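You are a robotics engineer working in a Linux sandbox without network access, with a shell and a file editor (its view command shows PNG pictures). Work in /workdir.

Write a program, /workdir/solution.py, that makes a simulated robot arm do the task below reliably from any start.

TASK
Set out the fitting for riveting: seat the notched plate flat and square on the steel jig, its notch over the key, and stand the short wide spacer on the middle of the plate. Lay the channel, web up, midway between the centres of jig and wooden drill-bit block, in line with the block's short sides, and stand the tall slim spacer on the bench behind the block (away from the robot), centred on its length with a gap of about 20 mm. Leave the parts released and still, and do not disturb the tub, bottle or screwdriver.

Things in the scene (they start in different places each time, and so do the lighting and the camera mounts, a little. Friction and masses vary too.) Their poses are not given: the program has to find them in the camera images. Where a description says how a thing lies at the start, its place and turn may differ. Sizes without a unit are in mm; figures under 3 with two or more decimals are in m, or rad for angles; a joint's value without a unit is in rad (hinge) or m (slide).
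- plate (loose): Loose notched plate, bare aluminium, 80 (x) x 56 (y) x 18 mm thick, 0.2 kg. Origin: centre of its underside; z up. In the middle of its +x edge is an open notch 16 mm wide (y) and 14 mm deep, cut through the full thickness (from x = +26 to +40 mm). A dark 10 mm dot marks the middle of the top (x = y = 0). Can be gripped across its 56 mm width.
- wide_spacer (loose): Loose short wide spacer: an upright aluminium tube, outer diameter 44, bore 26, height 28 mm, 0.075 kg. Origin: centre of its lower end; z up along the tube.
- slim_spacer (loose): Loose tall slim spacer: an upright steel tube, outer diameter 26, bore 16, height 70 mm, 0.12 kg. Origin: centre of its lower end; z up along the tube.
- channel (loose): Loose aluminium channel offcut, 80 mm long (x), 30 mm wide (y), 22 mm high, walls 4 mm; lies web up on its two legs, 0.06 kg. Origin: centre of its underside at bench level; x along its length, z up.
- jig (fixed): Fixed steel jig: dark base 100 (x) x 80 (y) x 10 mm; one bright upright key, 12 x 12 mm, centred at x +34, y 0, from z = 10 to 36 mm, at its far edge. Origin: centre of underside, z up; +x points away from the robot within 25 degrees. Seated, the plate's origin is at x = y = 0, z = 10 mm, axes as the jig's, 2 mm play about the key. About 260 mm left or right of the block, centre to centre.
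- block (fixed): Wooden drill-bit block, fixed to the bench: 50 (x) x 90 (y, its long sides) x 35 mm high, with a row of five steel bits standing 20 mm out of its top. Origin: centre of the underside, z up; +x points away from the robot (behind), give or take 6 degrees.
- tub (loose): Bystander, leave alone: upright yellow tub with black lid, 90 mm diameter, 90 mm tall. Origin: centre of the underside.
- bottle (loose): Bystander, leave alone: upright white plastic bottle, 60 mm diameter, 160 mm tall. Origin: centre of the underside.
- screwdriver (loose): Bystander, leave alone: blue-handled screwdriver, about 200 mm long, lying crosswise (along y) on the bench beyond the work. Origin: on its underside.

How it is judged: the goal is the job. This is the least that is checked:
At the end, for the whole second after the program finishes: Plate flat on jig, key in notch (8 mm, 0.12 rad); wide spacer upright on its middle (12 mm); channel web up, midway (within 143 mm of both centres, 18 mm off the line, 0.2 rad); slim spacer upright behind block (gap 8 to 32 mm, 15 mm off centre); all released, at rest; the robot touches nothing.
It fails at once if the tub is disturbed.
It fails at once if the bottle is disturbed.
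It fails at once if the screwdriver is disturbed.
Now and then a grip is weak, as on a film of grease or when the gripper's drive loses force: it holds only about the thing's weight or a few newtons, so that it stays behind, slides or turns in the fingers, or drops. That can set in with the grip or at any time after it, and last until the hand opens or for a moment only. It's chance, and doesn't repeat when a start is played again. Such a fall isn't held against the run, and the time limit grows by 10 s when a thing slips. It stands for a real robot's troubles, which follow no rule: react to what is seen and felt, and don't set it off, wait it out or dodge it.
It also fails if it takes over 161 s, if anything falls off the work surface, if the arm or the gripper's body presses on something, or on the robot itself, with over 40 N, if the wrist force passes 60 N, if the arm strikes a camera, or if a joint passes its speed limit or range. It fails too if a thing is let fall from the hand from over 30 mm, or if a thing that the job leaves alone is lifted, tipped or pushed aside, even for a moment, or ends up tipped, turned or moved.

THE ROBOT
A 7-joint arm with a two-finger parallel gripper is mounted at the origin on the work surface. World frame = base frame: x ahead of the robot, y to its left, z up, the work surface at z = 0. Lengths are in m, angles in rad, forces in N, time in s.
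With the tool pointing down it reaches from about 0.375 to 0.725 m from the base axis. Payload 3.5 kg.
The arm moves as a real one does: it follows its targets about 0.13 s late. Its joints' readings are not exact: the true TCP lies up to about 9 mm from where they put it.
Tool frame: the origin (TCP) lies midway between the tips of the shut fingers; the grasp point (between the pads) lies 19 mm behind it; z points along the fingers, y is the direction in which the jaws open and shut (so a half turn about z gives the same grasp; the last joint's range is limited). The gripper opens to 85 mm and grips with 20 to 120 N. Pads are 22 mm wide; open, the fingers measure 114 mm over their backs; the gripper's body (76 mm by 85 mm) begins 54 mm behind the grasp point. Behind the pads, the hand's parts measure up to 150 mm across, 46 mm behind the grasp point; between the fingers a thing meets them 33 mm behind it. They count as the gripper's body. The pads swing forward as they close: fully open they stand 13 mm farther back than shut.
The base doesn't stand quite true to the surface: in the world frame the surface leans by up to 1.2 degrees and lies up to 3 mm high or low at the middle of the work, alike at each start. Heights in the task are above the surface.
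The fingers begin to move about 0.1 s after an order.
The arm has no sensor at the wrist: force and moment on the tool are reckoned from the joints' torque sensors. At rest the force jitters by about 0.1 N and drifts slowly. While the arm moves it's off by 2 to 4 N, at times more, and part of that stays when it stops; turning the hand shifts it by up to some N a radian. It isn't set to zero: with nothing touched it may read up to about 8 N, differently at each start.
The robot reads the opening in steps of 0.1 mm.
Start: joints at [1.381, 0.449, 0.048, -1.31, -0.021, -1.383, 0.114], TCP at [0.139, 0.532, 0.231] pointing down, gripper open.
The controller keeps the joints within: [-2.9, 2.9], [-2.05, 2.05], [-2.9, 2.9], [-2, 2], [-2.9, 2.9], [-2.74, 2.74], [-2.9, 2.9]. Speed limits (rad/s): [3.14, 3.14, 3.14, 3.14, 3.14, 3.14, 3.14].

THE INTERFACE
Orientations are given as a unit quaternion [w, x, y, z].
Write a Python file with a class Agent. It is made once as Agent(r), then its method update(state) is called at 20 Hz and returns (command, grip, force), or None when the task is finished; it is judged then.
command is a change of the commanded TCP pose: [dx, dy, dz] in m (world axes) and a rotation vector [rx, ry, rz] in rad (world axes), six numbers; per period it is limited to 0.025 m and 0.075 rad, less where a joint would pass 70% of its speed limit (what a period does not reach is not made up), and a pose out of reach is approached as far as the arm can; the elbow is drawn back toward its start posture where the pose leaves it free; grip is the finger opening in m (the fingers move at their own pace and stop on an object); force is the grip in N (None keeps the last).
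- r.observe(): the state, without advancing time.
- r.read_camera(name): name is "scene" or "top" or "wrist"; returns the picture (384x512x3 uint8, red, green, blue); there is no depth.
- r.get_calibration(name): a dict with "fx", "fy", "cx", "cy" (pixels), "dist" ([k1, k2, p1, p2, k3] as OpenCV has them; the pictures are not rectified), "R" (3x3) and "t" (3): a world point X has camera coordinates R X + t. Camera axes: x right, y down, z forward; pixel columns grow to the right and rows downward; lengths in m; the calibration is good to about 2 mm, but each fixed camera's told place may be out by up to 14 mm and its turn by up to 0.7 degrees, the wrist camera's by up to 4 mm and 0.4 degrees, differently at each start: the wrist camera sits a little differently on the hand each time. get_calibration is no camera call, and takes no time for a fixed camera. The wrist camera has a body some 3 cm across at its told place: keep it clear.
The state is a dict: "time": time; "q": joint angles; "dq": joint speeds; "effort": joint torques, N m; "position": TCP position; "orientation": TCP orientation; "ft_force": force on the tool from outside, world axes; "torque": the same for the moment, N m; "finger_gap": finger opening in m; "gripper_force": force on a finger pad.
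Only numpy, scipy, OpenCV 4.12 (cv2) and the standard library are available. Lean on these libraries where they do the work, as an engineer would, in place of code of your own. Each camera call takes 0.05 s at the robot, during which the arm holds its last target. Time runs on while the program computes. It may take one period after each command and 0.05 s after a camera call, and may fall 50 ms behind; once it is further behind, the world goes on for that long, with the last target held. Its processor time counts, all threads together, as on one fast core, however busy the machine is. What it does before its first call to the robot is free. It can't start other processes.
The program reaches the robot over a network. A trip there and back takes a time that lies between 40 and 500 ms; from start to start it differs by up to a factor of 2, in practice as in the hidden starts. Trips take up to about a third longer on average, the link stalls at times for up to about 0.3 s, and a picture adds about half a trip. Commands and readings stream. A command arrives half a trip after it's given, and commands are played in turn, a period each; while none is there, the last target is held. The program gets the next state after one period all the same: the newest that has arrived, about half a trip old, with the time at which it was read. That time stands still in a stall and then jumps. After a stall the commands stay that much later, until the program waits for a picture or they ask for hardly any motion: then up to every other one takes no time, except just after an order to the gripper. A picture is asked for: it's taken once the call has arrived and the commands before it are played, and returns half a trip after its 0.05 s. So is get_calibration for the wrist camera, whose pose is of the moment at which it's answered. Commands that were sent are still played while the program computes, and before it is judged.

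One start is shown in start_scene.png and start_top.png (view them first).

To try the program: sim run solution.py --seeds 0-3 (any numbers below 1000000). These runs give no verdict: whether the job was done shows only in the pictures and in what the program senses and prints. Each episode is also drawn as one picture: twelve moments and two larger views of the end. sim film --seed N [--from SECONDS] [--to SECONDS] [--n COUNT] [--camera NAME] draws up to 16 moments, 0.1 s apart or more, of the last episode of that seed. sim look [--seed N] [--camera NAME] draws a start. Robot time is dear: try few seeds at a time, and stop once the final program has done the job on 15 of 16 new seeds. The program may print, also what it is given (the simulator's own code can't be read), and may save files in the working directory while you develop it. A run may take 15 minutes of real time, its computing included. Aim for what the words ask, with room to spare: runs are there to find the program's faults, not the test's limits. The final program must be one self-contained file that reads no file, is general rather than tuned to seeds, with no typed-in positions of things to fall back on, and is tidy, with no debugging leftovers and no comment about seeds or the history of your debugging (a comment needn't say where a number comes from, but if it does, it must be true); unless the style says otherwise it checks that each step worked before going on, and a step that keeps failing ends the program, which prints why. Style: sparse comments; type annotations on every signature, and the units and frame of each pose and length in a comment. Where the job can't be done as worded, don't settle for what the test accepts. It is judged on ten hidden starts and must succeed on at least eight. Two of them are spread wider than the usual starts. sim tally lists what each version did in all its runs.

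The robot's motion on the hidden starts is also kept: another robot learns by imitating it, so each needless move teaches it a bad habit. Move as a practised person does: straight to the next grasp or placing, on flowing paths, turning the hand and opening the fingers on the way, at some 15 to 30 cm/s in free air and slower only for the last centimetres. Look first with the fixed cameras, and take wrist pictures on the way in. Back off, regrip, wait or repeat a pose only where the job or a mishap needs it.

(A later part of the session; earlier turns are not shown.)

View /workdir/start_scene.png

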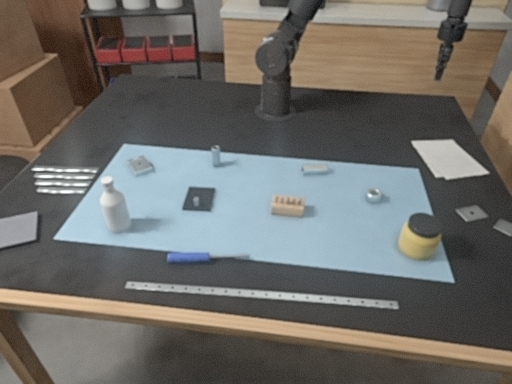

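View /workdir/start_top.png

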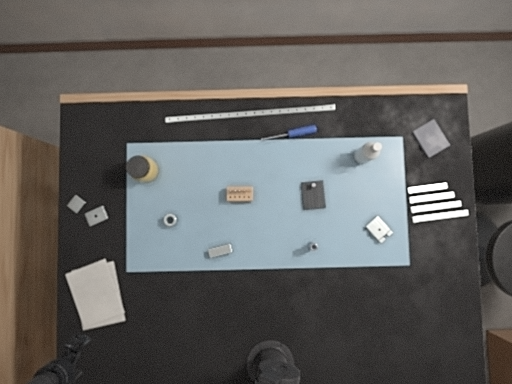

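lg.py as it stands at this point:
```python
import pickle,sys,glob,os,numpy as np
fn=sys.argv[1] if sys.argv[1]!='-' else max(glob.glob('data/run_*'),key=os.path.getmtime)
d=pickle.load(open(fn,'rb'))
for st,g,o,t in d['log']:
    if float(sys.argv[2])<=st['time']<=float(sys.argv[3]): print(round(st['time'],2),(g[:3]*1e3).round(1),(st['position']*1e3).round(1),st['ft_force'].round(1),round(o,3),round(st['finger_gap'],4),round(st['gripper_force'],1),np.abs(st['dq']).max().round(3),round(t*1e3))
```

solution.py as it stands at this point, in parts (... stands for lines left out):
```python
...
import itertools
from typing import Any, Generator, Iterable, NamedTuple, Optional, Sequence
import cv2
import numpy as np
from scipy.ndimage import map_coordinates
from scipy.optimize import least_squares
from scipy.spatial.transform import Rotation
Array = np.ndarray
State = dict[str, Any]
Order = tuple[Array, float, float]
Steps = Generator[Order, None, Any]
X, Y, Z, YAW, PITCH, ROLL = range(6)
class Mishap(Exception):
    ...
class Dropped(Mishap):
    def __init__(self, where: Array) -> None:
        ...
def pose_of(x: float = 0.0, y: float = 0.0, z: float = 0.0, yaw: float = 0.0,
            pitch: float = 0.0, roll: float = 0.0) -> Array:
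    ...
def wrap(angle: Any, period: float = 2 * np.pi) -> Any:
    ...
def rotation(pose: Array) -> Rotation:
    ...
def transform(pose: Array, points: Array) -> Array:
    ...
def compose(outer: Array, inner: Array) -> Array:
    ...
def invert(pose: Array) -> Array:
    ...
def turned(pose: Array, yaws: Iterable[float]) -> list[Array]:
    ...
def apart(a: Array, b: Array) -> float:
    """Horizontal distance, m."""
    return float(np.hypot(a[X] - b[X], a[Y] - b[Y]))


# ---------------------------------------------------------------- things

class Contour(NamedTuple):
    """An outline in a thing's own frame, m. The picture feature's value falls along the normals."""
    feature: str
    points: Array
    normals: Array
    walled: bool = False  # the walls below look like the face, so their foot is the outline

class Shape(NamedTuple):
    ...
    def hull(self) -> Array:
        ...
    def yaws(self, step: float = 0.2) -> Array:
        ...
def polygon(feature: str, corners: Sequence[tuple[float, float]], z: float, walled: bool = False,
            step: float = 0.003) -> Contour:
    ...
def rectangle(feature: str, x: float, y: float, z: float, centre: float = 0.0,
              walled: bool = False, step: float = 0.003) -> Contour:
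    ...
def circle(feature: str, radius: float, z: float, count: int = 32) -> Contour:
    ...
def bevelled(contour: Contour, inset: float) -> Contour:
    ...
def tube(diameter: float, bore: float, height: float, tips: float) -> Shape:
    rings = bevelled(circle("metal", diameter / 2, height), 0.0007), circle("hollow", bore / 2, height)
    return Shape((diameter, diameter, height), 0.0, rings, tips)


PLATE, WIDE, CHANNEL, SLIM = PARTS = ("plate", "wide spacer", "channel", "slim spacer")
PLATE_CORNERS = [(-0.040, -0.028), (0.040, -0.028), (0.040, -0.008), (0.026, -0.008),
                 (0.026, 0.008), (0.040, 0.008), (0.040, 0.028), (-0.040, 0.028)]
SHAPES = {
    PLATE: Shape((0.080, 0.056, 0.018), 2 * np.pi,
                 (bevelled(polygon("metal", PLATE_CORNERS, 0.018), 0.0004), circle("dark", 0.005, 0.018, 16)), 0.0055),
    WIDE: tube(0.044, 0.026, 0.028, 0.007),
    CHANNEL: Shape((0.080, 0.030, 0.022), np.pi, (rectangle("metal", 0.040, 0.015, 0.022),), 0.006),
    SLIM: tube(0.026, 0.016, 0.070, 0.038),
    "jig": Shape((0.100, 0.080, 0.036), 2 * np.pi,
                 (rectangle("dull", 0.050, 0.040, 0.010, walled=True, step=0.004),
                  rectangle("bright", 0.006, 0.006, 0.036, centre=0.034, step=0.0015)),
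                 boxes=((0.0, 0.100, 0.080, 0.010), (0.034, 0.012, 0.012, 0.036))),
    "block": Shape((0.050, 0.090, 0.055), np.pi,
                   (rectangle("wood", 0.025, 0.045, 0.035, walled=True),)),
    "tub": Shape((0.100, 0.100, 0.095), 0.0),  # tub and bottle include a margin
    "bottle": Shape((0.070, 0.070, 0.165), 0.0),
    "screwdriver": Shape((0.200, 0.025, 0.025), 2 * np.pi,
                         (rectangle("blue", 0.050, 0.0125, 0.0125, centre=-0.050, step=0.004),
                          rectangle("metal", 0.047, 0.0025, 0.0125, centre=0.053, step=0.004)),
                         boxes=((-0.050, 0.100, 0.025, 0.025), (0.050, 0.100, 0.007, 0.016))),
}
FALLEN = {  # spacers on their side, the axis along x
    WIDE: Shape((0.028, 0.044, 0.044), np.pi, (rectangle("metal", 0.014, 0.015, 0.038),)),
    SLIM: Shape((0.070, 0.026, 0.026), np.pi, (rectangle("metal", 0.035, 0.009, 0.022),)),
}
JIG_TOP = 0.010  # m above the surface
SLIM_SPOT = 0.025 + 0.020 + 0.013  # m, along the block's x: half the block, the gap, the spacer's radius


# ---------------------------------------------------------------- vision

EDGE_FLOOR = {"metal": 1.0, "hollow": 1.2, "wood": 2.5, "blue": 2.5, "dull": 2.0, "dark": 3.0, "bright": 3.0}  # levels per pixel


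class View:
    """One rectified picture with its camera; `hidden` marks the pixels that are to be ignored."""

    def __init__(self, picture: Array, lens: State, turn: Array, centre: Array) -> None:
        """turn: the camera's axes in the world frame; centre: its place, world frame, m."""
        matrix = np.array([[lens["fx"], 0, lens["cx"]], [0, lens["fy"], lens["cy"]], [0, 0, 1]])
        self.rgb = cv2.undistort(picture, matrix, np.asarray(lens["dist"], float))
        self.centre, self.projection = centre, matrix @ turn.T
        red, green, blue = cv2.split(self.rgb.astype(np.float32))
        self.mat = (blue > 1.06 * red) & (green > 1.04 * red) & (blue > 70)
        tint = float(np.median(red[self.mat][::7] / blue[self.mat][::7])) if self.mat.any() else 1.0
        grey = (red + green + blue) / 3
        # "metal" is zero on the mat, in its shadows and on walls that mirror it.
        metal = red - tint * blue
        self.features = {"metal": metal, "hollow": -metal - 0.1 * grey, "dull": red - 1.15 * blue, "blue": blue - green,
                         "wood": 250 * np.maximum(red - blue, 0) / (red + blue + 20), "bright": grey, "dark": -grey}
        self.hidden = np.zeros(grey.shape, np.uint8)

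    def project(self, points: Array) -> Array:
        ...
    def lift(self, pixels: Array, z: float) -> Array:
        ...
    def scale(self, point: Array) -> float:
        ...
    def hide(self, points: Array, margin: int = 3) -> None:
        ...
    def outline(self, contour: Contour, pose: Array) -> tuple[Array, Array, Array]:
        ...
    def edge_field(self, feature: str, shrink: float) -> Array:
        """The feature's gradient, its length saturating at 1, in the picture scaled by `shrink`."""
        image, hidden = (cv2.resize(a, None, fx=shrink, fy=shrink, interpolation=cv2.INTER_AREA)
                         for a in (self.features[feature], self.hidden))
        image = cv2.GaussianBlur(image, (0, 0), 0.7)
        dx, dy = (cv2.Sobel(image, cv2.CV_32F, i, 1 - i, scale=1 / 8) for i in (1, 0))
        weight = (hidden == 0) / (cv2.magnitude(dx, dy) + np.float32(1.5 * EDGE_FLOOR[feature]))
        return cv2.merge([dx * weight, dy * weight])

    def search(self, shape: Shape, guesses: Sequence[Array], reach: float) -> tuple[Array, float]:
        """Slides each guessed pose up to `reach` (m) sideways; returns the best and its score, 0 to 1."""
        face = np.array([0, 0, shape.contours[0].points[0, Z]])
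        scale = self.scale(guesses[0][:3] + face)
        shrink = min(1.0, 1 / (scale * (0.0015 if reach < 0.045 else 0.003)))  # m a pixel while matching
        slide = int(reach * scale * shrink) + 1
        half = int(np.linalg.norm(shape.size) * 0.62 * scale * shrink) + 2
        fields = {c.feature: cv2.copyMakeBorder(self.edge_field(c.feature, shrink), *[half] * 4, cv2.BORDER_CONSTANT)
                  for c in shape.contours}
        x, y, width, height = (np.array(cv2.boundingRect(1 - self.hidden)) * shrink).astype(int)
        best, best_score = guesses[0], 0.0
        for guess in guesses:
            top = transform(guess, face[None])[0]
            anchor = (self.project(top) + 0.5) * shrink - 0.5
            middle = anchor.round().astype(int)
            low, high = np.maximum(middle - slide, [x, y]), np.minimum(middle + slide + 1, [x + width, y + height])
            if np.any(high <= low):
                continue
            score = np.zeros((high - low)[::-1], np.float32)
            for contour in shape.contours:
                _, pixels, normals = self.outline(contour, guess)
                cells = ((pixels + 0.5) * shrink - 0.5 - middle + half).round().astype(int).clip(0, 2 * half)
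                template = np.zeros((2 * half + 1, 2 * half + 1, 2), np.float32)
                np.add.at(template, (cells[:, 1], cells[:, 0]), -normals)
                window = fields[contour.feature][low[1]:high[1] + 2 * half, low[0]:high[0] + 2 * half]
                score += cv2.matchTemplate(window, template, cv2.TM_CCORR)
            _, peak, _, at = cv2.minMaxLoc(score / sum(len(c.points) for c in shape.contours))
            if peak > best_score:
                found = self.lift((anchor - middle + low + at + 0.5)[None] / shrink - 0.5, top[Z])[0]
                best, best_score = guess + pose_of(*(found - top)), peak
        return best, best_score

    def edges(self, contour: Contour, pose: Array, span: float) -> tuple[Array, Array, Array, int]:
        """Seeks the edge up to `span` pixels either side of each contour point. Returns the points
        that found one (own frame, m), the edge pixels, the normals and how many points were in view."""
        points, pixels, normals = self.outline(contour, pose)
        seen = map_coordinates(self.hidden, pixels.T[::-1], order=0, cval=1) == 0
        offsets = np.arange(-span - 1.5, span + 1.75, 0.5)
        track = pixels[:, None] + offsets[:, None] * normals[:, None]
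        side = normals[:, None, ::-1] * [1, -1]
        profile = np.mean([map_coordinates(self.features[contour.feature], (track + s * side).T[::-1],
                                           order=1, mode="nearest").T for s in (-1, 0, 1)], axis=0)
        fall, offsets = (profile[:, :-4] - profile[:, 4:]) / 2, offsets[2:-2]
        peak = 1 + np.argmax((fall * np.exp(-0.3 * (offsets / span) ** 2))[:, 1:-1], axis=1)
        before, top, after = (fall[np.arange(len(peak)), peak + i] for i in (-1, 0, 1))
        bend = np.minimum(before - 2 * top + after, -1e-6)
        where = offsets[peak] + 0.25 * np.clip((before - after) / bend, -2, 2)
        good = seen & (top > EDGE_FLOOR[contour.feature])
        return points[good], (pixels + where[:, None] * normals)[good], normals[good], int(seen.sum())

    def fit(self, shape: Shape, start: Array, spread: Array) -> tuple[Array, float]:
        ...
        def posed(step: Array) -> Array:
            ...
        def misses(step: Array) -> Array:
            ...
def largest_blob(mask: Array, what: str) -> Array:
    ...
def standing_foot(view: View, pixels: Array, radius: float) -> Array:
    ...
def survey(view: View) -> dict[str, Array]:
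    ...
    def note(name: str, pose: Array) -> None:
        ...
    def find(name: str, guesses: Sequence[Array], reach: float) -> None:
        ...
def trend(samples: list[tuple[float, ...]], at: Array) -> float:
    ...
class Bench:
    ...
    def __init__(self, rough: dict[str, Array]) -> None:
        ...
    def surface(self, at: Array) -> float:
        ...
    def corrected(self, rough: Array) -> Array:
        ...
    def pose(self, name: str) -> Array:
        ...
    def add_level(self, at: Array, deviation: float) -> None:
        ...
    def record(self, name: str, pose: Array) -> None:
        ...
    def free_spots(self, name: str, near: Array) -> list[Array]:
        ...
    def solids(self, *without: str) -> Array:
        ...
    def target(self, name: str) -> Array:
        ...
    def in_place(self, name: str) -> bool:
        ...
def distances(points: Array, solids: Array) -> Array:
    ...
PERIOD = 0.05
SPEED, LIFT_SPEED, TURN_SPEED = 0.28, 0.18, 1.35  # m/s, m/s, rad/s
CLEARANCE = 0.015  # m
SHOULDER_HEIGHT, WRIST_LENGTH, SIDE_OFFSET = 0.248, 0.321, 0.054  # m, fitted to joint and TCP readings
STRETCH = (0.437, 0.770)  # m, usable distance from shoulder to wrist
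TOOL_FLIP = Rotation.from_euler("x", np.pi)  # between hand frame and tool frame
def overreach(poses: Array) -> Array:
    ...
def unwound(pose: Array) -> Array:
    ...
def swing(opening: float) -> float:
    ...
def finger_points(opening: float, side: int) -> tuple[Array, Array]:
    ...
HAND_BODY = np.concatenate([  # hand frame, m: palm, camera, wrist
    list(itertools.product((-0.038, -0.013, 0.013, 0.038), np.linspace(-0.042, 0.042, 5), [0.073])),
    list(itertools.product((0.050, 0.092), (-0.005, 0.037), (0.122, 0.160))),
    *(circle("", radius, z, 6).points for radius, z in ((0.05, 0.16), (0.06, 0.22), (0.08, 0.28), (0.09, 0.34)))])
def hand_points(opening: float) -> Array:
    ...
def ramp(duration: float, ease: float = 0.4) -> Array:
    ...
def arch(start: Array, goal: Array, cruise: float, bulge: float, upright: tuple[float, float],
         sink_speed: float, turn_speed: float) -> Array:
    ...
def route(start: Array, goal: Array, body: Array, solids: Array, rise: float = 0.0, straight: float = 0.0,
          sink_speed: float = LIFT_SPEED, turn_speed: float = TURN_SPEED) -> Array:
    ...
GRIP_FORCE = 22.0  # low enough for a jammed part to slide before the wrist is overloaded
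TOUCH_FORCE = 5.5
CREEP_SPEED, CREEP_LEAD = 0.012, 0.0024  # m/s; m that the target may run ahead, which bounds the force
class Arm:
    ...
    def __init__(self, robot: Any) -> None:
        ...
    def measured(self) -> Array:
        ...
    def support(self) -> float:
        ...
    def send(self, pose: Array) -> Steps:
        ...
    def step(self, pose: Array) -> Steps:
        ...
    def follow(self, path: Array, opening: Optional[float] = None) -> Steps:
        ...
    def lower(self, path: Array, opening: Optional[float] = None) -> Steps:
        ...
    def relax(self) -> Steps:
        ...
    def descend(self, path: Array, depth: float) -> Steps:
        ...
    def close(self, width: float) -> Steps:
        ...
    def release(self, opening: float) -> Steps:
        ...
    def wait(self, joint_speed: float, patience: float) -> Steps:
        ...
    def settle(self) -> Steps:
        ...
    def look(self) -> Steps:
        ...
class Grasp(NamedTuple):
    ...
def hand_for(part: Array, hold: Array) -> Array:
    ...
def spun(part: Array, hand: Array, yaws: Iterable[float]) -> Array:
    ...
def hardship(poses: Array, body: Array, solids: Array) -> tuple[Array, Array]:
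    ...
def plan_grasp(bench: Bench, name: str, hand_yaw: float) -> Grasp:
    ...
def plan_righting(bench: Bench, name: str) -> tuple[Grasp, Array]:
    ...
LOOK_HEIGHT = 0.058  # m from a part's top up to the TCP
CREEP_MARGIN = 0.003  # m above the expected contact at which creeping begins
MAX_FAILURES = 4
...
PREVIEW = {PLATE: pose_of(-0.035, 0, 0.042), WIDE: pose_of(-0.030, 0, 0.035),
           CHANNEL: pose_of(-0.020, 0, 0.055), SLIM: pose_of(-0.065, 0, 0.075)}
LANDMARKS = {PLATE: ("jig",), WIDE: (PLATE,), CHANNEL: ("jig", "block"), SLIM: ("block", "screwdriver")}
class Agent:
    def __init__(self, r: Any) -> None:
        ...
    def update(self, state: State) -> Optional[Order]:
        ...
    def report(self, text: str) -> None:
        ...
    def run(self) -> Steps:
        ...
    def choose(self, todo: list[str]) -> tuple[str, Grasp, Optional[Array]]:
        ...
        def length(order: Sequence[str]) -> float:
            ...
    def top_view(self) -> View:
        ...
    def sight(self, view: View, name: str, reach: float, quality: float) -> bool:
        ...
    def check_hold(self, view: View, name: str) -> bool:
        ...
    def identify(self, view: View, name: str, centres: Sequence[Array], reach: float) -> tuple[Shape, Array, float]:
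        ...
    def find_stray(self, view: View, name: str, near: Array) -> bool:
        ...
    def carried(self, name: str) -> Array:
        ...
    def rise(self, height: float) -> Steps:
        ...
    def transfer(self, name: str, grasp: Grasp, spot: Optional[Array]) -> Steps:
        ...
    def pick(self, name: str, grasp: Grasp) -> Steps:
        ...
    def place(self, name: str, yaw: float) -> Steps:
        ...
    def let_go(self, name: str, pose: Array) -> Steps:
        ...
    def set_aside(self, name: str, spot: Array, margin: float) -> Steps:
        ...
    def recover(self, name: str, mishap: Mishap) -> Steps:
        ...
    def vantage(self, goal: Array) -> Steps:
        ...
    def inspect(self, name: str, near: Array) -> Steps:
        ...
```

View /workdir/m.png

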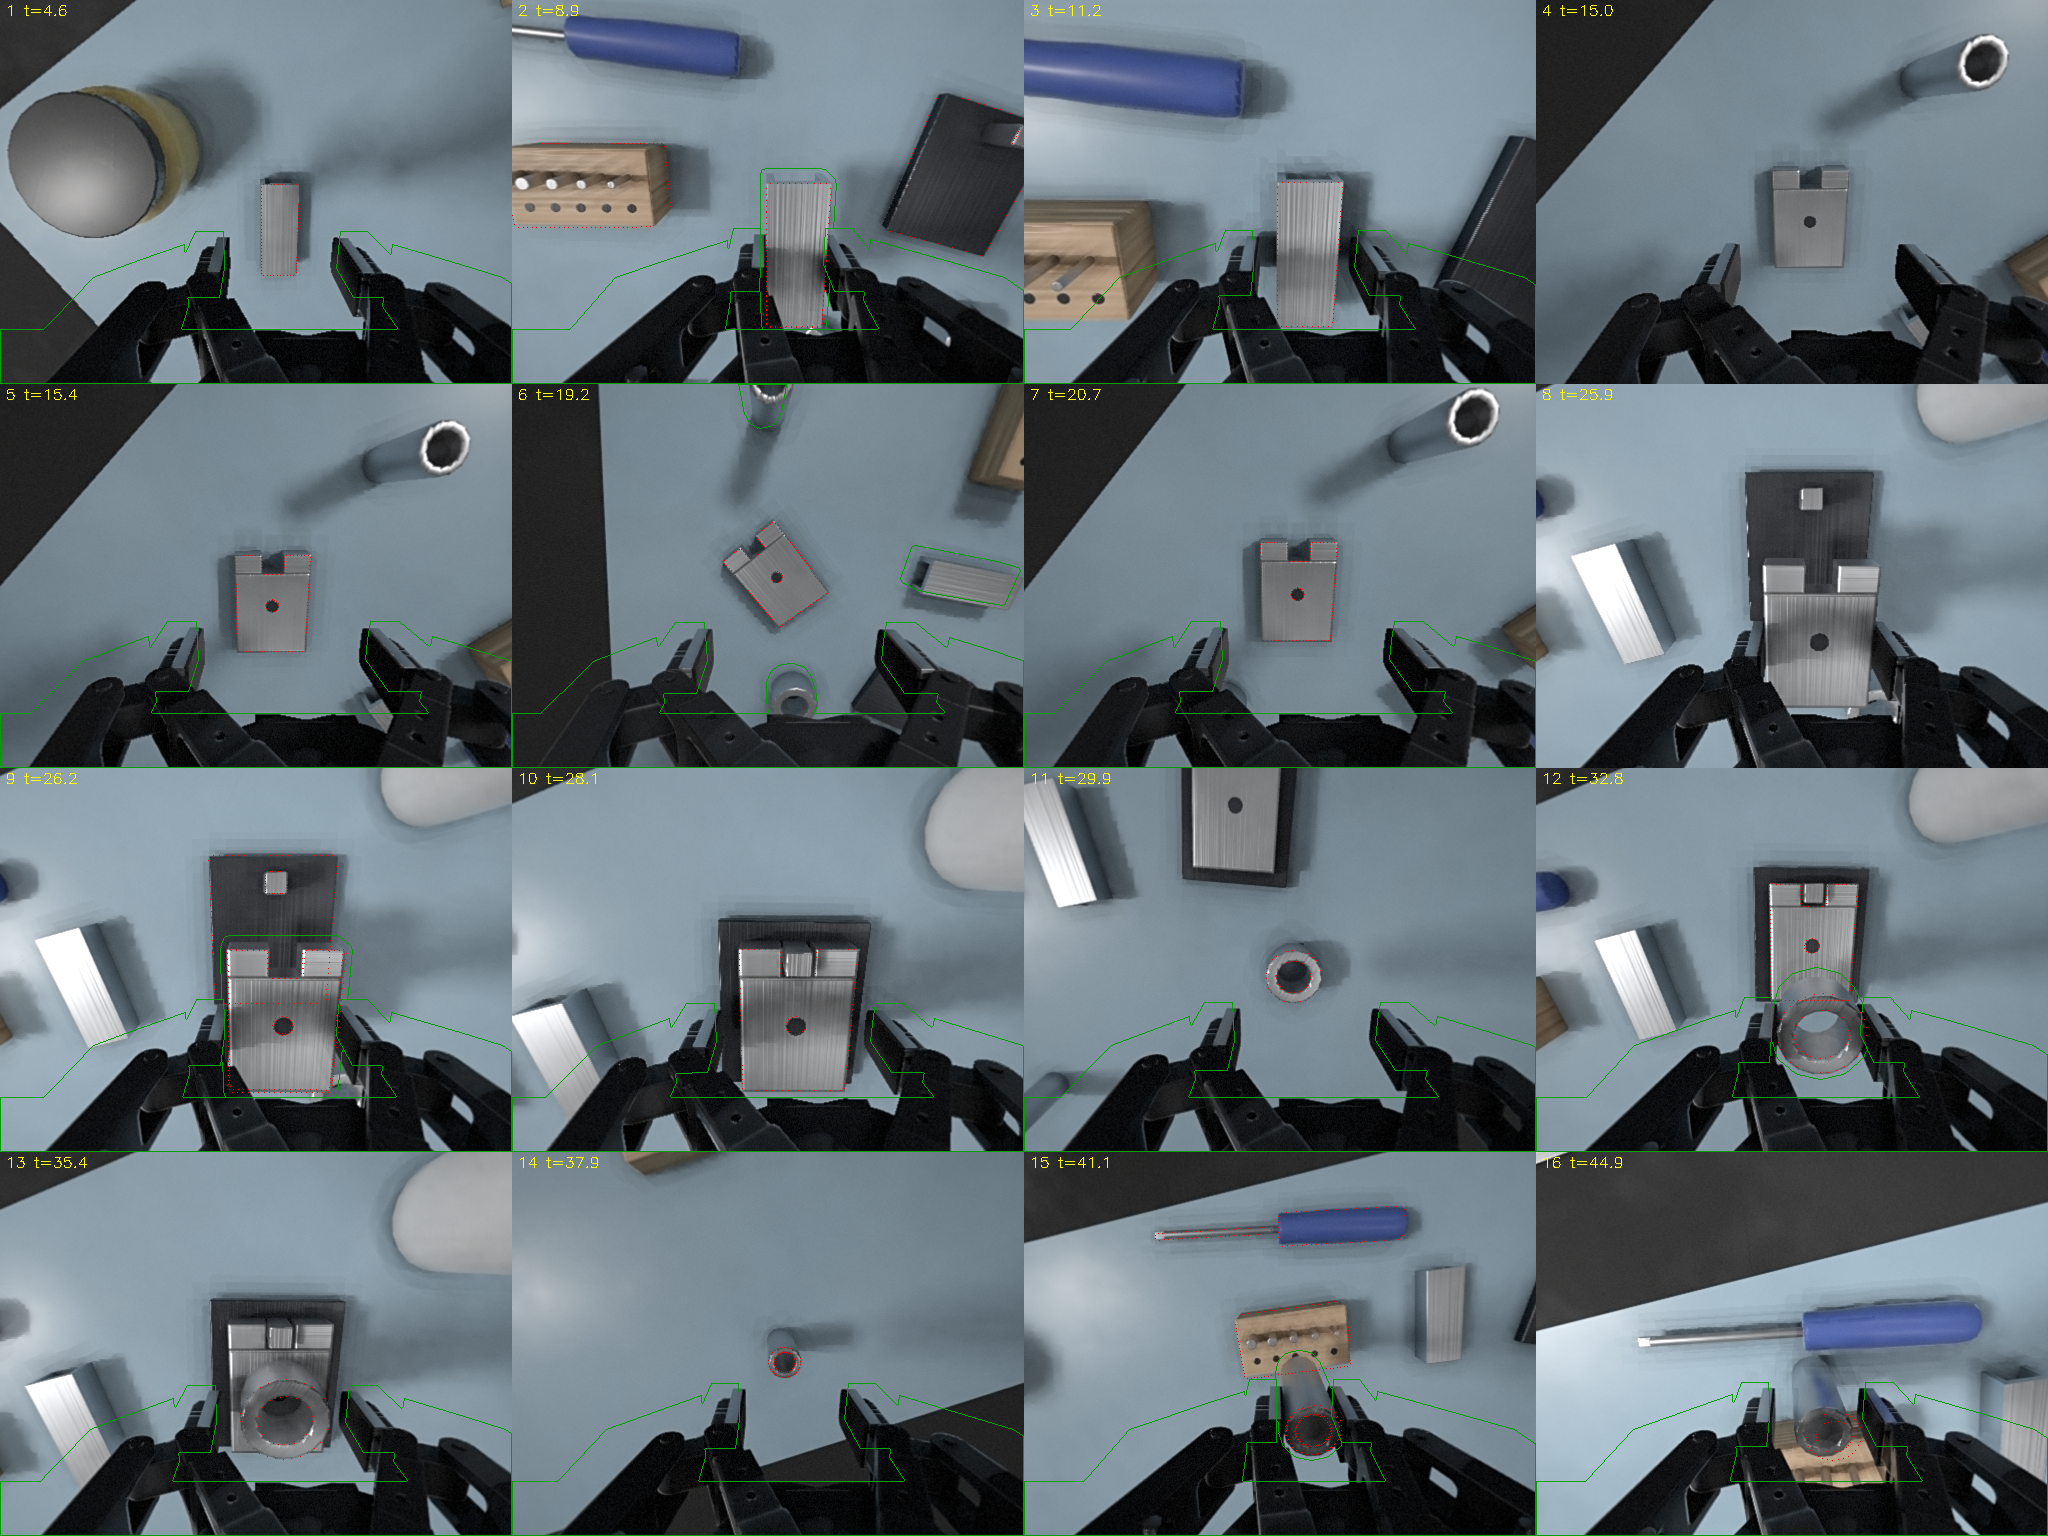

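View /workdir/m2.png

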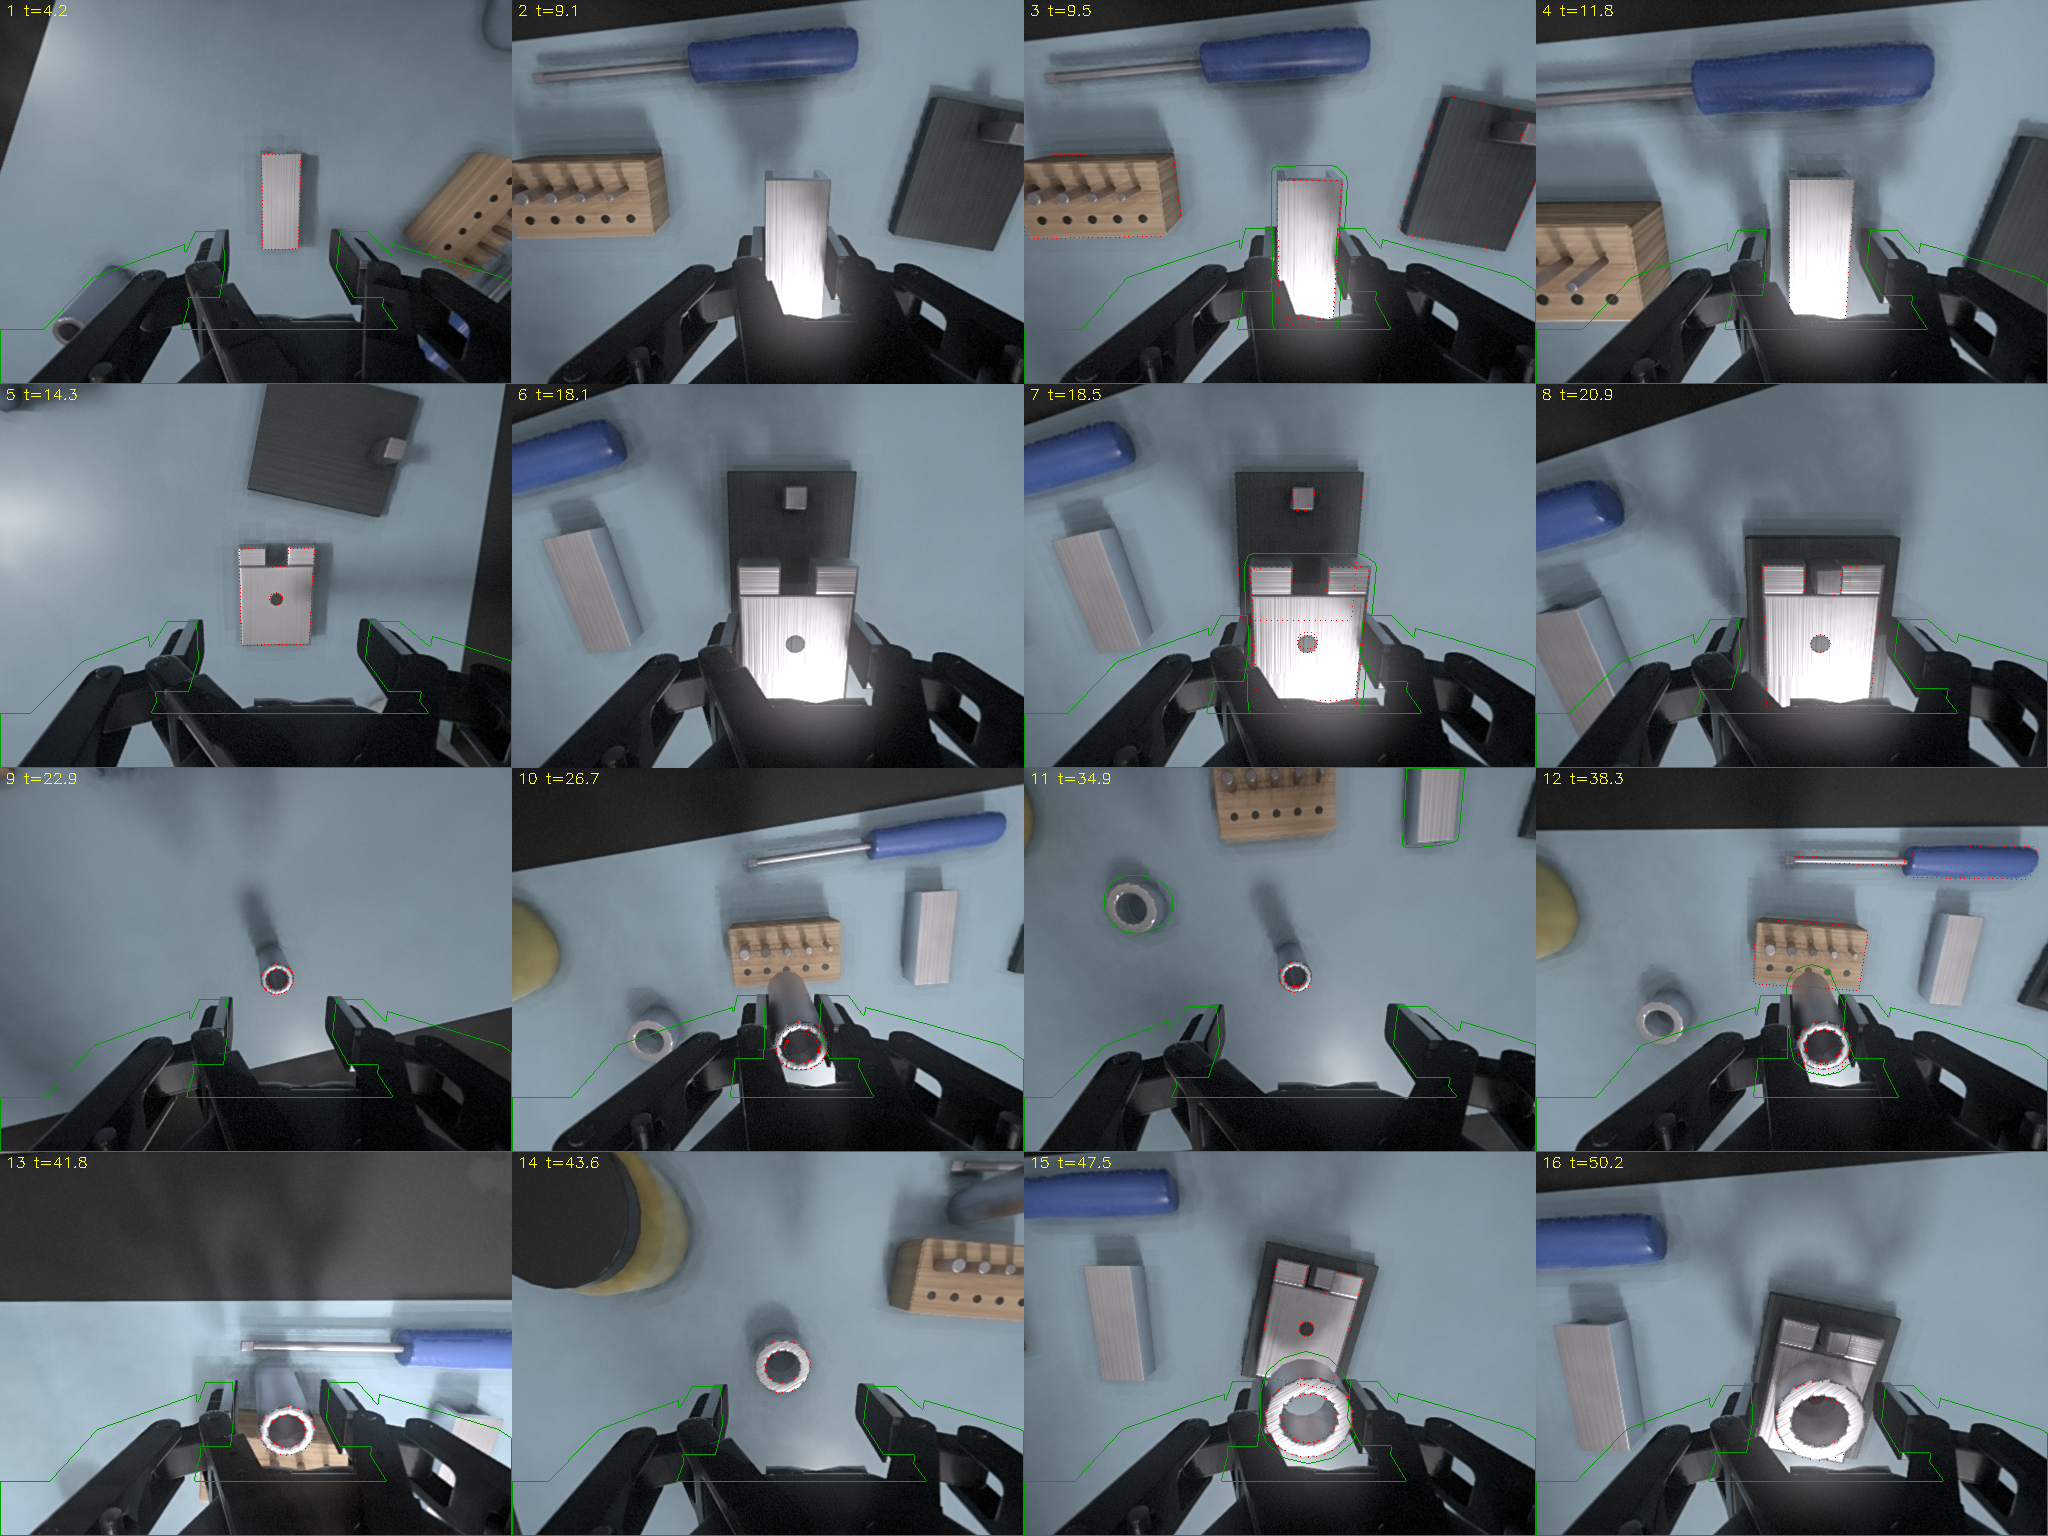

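```bash
cd /workdir; cat > rp.py <<'E'
import pickle,glob,os
from solution import *
import solution as S
cv2.setNumThreads(1)
np.set_printoptions(precision=3,suppress=True,linewidth=190)
def truth(p): return -0.0027-0.0065*(p[0]-.5)-0.0036*p[1]
def runs(): 
    for fn in sorted(glob.glob('data/run_*'),key=os.path.getmtime): yield fn,pickle.load(open(fn,'rb'))
def view(d,f):
    p=d['pics'][f['pic']];v=View(p['im'],d[p['cam']+'_cal'],np.eye(3),f['centre']);v.projection=f['proj'];v.hidden=np.unpackbits(f['hidden']).reshape(384,512).copy();return v
def name(f): return next((n for n,s in SHAPES.items() if tuple(s.size)==f['shape']),None)
def firsts(d):
    seen=set()
    for f in d['fits']:
        if d['pics'][f['pic']]['cam']=='wrist' and (f['pic'],f['shape']) not in seen:
            seen.add((f['pic'],f['shape']));yield f
E
cat > t4.py <<'E'
from rp import *
rows=[];crops=[]
for fn,d in list(runs())[1:]:
    for f in firsts(d):
        n=name(f);v=view(d,f);sh=SHAPES[n]
        if n in(PLATE,CHANNEL,'jig','block') and f['q']>.6 and abs(f['pose'][2])<.012:
            p,q=v.fit(sh,f['pose'],pose_of(.005,.005,.01,.1))
            if n==PLATE and apart(p,pose_of(*d['pics'][f['pic']]['st']['position']))<.05 and d['pics'][f['pic']]['st']['position'][2]<.06: continue
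            print(fn[-8:],n,round((p[2]-truth(p))*1e3,1),round(q,2),round(v.centre[2],3),round(apart(p,v.centre),3))
        if n in(WIDE,SLIM):
            R=sh.size[0]/2;g=np.stack(np.meshgrid(*[np.linspace(-R-.008,R+.008,150)]*2),-1)
            px=v.project(transform(f['pose'],np.dstack([-g[...,1],-g[...,0],np.full(g.shape[:2],sh.size[2])]).reshape(-1,3))).reshape(150,150,2).astype(np.float32)
            a=cv2.remap(v.rgb[...,::-1],px,None,1);b=np.dstack([np.clip(cv2.remap(v.features['metal'],px,None,1)*4+50,0,255)]*3).astype(np.uint8)
            for r in (R,.013 if n==WIDE else .008): cv2.circle(b,(75,75),int(round(r/(R+.008)*75)),(0,0,255))
            cv2.putText(a,'%.2f'%f['q'],(2,12),0,.4,(0,255,255));crops.append(np.vstack([a,b]))
while len(crops)%11: crops.append(crops[0]*0)
cv2.imwrite('m.png',np.vstack([np.hstack(crops[i:i+11]) for i in range(0,len(crops),11)]))
E
python3 t4.py
```

View /workdir/m.png

```text
5089.pkl channel -0.1 1.0 0.225 0.079
5089.pkl jig 2.5 0.78 0.197 0.12
5089.pkl channel 0.1 1.0 0.145 0.073
5089.pkl plate -4.3 1.0 0.218 0.081
5089.pkl jig -1.9 1.0 0.19 0.041
5089.pkl plate 9.5 0.96 0.204 0.043
7922.pkl plate -2.4 1.0 0.221 0.06
7922.pkl jig -0.6 0.95 0.189 0.041
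7922.pkl block -2.7 0.96 0.248 0.067
7922.pkl channel 1.1 1.0 0.218 0.075
7922.pkl jig 2.4 0.74 0.195 0.122
7922.pkl block -6.6 1.0 0.195 0.163
7922.pkl channel 0.5 0.97 0.138 0.073
7955.pkl channel -5.7 1.0 0.225 0.074
7955.pkl jig -5.0 0.99 0.193 0.152
7955.pkl block -10.4 0.99 0.193 0.132
7955.pkl channel -5.6 0.82 0.138 0.072
7955.pkl plate -7.2 1.0 0.211 0.078
7955.pkl jig -5.5 0.99 0.185 0.039
7955.pkl block -9.0 0.81 0.246 0.065
7967.pkl channel -2.1 0.99 0.225 0.096
7967.pkl jig -3.2 1.0 0.196 0.153
7967.pkl block -9.0 0.92 0.196 0.127
7967.pkl channel -0.9 0.91 0.14 0.073
7967.pkl plate -3.5 1.0 0.213 0.082
7967.pkl plate -3.5 1.0 0.247 0.069
7967.pkl plate -4.2 1.0 0.212 0.074
7967.pkl jig -2.5 0.85 0.188 0.038
7967.pkl plate 8.7 1.0 0.206 0.045
7967.pkl block -5.2 0.8 0.249 0.066
```

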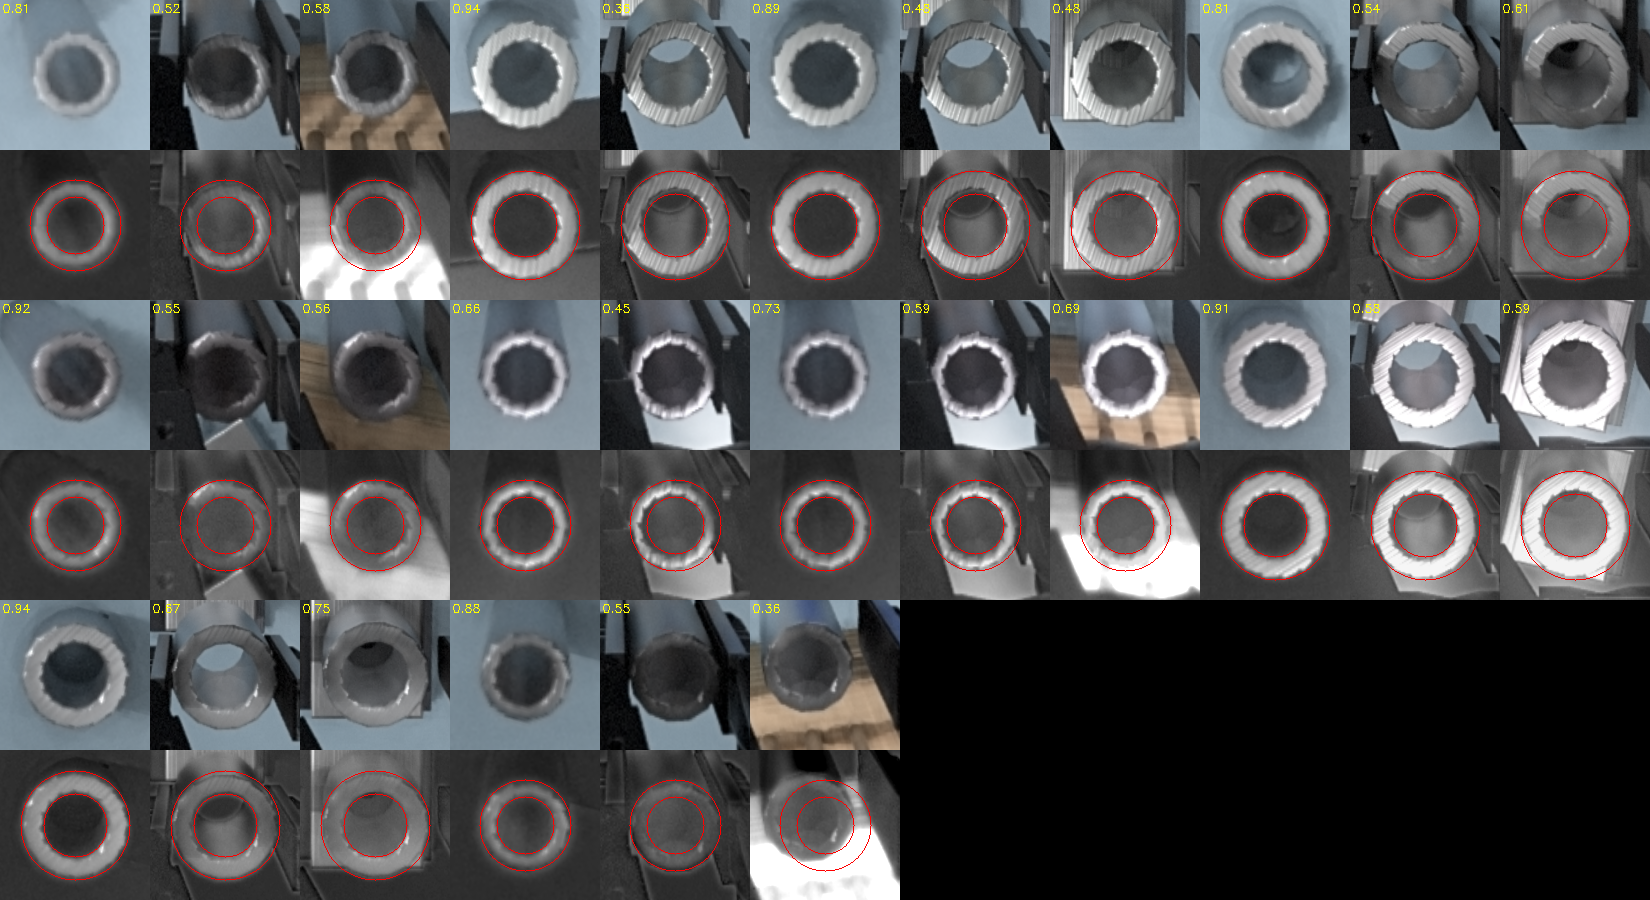

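```bash
cd /workdir; python3 - <<'E'
exec(open('ed.py').read())
rep('''(red + blue + 20), "bright": grey, "dark": -grey}''','''(red + blue + 20), "bright": grey, "dark": -grey,
                         UNSIGNED: 60 * cv2.log(red + 25)}''')
rep('''EDGE_FLOOR = {"metal": 1.0, "hollow": 1.2, "wood": 2.5, "blue": 2.5, "dull": 2.0, "dark": 3.0, "bright": 3.0}  # levels per pixel
''','''EDGE_FLOOR = {"metal": 1.0, "hollow": 1.2, "wood": 2.5, "blue": 2.5, "dull": 2.0, "dark": 3.0, "bright": 3.0,
              UNSIGNED: 1.5}  # weakest edge, levels per pixel


def directions(vectors: Array, feature: str) -> Array:
    """Picture vectors (..., 2) for matching: for an unsigned feature, with their angles doubled."""
    if feature != UNSIGNED:
        return vectors
    x, y = vectors[..., 0], vectors[..., 1]
    return np.stack([x * x - y * y, 2 * x * y], axis=-1)
''')
rep('''class Contour(NamedTuple):''','''UNSIGNED = "unsigned"  # the picture feature whose edges count whichever side is brighter


class Contour(NamedTuple):''')
rep("return cv2.merge([dx * weight, dy * weight])","return directions(cv2.merge([dx * weight, dy * weight]), feature)")
rep("cells[:, 0]), -normals)","cells[:, 0]), directions(-normals, contour.feature))")
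rep('''        peak = 1 + np.argmax(''','''        fall = np.abs(fall) if contour.feature == UNSIGNED else fall
        peak = 1 + np.argmax(''')
rep('''rings = bevelled(circle("metal", diameter / 2, height), 0.0007), circle("hollow", bore / 2, height)
    return''','''rings = circle("metal", diameter / 2 - 0.001, height), circle("hollow", bore / 2 + 0.0005, height)
    return''')
rep('''PLATE_CORNERS, 0.018), 0.0004), circle("dark", 0.005, 0.018, 16)), 0.0055)''','''PLATE_CORNERS, 0.018), 0.0008), circle("dark", 0.005, 0.018, 16)), 0.0065)''')
rep('0.015, 0.022),), 0.006)','0.015, 0.022),), 0.0075)')
rep('0.028, 0.007)','0.028, 0.008)')
rep('''(0.0015 if reach < 0.045 else 0.003)''','''np.interp(reach, (0.008, 0.02, 0.04, 0.05), (0.001, 0.0015, 0.0015, 0.003))''')
save()
E
cat > t5.py <<'E'
from rp import *
def variants(n):
    sh=SHAPES[n];R=sh.size[0]/2;r=.013 if n==WIDE else .008;h=sh.size[2]
    U=lambda a,c=32:circle(UNSIGNED,a,h,c)
    return dict(old=sh,u=sh._replace(contours=(U(R-.0005),U(r+.0003))),both=sh._replace(contours=sh.contours+(U(R-.0005),U(r+.0003))),
      uo=sh._replace(contours=sh.contours+(U(R-.0003,48),)))
T={}
for fn,d in list(runs())[1:]:
    for f in firsts(d):
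        n=name(f)
        if n not in(WIDE,SLIM) or f['centre'][2]-f['pose'][2]-SHAPES[n].size[2]>.15: continue
        v=view(d,f);s=''
        for k,sh in variants(n).items():
            p,sc=v.search(sh,[f['pose']],.007);q,share=v.fit(sh,p,pose_of(.004,.004))
            hy=[compose(p,pose_of(0,0,-z))for z in(.012,.018,.024)]+[compose(p,compose(compose(pose_of(z=sh.tips+.012),pose_of(pitch=a)),pose_of(z=-sh.tips-.012))) for a in(-.5,-.3,.3,.5)]
            _,d1=v.search(sh,hy,.007)
            away=[compose(p,pose_of(x,y)) for x,y in((.035,0),(.03,.03),(.03,-.03),(.06,0))];pa,d2=v.search(sh,away,.004);sa=v.fit(sh,pa,pose_of(.004,.004))[1]
            s+=f' | {k} {sc:.2f} {share:.2f} alt {d1:.2f} away {d2:.2f} {sa:.2f} {(q-f["pose"])[:2]*1e3}'.replace('  ',' ')[:46].ljust(46);T.setdefault(k,[]).append((sc,share,sc-d1,d2,sa))
        print(n[:4],s)
for k,a in T.items(): print(k,np.min(a,0),np.mean(a,0),np.max(a,0))
E
python3 t5.py
```

```text
slim  | old 0.67 0.87 alt 0.66 away 0.28 0.28 [-0.5 | u 0.42 0.82 alt 0.43 away 0.08 0.52 [-0.688 | both 0.55 0.81 alt 0.53 away 0.14 0.26 [-0. | uo 0.48 0.77 alt 0.50 away 0.15 0.28 [-0.72
slim  | old 0.40 0.80 alt 0.52 away 0.09 0.00 [0.13 | u 0.46 0.91 alt 0.48 away 0.09 0.23 [0.285  | both 0.43 0.84 alt 0.46 away 0.08 0.13 [0.2 | uo 0.32 0.73 alt 0.36 away 0.05 0.09 [0.101
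wide  | old 0.74 0.89 alt 0.68 away 0.20 0.28 [ 0.8 | u 0.33 0.72 alt 0.34 away 0.18 0.44 [ 0.829 | both 0.54 0.80 alt 0.51 away 0.17 0.31 [ 0. | uo 0.52 0.80 alt 0.54 away 0.20 0.33 [ 0.80
wide  | old 0.71 0.85 alt 0.66 away 0.24 0.30 [0.80 | u 0.37 0.73 alt 0.35 away 0.15 0.39 [0.553  | both 0.54 0.79 alt 0.51 away 0.16 0.32 [0.5 | uo 0.51 0.69 alt 0.53 away 0.21 0.29 [0.691
wide  | old 0.73 0.97 alt 0.70 away 0.22 0.28 [0.26 | u 0.50 0.69 alt 0.54 away 0.15 0.44 [0.226  | both 0.60 0.84 alt 0.59 away 0.16 0.35 [0.2 | uo 0.52 0.73 alt 0.56 away 0.17 0.41 [0.072
wide  | old 0.53 0.69 alt 0.43 away 0.24 0.27 [ 0.0 | u 0.30 0.68 alt 0.30 away 0.18 0.36 [-0.526 | both 0.40 0.65 alt 0.36 away 0.15 0.33 [-0. | uo 0.46 0.75 alt 0.35 away 0.25 0.31 [-0.27
wide  | old 0.60 0.75 alt 0.47 away 0.27 0.36 [ 0.1 | u 0.41 0.70 alt 0.38 away 0.16 0.34 [-0.104 | both 0.51 0.70 alt 0.42 away 0.18 0.36 [ 0. | uo 0.54 0.71 alt 0.41 away 0.22 0.44 [ 0.01
slim  | old 0.45 0.64 alt 0.43 away 0.25 0.28 [-0.1 | u 0.37 0.75 alt 0.33 away 0.10 0.48 [-0.571 | both 0.41 0.74 alt 0.37 away 0.13 0.26 [-0. | uo 0.35 0.70 alt 0.33 away 0.18 0.30 [-0.37
slim  | old 0.45 0.62 alt 0.46 away 0.06 0.28 [0.03 | u 0.50 0.84 alt 0.44 away 0.08 0.28 [-0.352 | both 0.45 0.76 alt 0.44 away 0.09 0.29 [-0. | uo 0.39 0.68 alt 0.42 away 0.06 0.20 [-0.21
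slim  | old 0.73 0.69 alt 0.67 away 0.23 0.41 [-0.1 | u 0.53 0.69 alt 0.49 away 0.11 0.42 [-0.008 | both 0.63 0.75 alt 0.55 away 0.11 0.36 [-0. | uo 0.54 0.65 alt 0.52 away 0.13 0.35 [-0.22
slim  | old 0.73 0.75 alt 0.77 away 0.30 0.44 [-0.4 | u 0.55 0.78 alt 0.58 away 0.08 0.39 [-0.434 | both 0.64 0.75 alt 0.65 away 0.17 0.41 [-0. | uo 0.55 0.59 alt 0.62 away 0.18 0.42 [-0.47
slim  | old 0.50 0.78 alt 0.53 away 0.18 0.21 [-0.0 | u 0.59 0.86 alt 0.63 away 0.08 0.24 [0.076  | both 0.55 0.82 alt 0.57 away 0.12 0.19 [0.0 | uo 0.44 0.74 alt 0.53 away 0.14 0.27 [-0.01
wide  | old 0.81 0.85 alt 0.74 away 0.21 0.27 [-0.1 | u 0.51 0.57 alt 0.43 away 0.19 0.39 [-0.027 | both 0.65 0.76 alt 0.58 away 0.17 0.27 [-0. | uo 0.60 0.68 alt 0.68 away 0.24 0.34 [-0.34
wide  | old 0.78 0.91 alt 0.73 away 0.24 0.33 [0.28 | u 0.56 0.83 alt 0.47 away 0.12 0.50 [0.104  | both 0.64 0.91 alt 0.59 away 0.17 0.42 [0.2 | uo 0.59 0.82 alt 0.64 away 0.22 0.31 [0.276
wide  | old 0.57 0.77 alt 0.52 away 0.18 0.44 [-0.1 | u 0.27 0.92 alt 0.28 away 0.19 0.41 [-0.846 | both 0.40 0.89 alt 0.39 away 0.16 0.39 [-0. | uo 0.41 0.83 alt 0.40 away 0.25 0.32 [-0.46
wide  | old 0.53 0.89 alt 0.54 away 0.17 0.28 [-0.0 | u 0.43 0.86 alt 0.37 away 0.15 0.47 [-0.021 | both 0.48 0.88 alt 0.46 away 0.16 0.25 [-0. | uo 0.42 0.80 alt 0.42 away 0.16 0.33 [-0.14
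slim  | old 0.40 0.75 alt 0.44 away 0.25 0.31 [ 0.0 | u 0.29 0.69 alt 0.28 away 0.13 0.45 [-0.561 | both 0.34 0.74 alt 0.33 away 0.15 0.30 [-0. | uo 0.35 0.75 alt 0.32 away 0.18 0.31 [-0.33
slim  | old 0.24 0.30 alt 0.33 away 0.15 0.23 [ 0.8 | u 0.36 0.94 alt 0.30 away 0.10 0.36 [3.262  | both 0.26 0.79 alt 0.26 away 0.10 0.19 [3.3 | uo 0.25 0.38 alt 0.32 away 0.11 0.21 [0.271
old [ 0.241  0.297 -0.117  0.063  0.   ] [0.588 0.765 0.017 0.21  0.291] [0.81  0.969 0.132 0.302 0.438]
u [ 0.269  0.574 -0.042  0.076  0.234] [0.43  0.777 0.018 0.129 0.395] [0.594 0.938 0.094 0.191 0.516]
both [ 0.257  0.648 -0.031  0.08   0.133] [0.5   0.79  0.024 0.142 0.3  ] [0.654 0.906 0.085 0.179 0.422]
uo [ 0.247  0.375 -0.087  0.053  0.093] [ 0.457  0.71  -0.013  0.172  0.307] [0.605 0.825 0.123 0.251 0.438]
```

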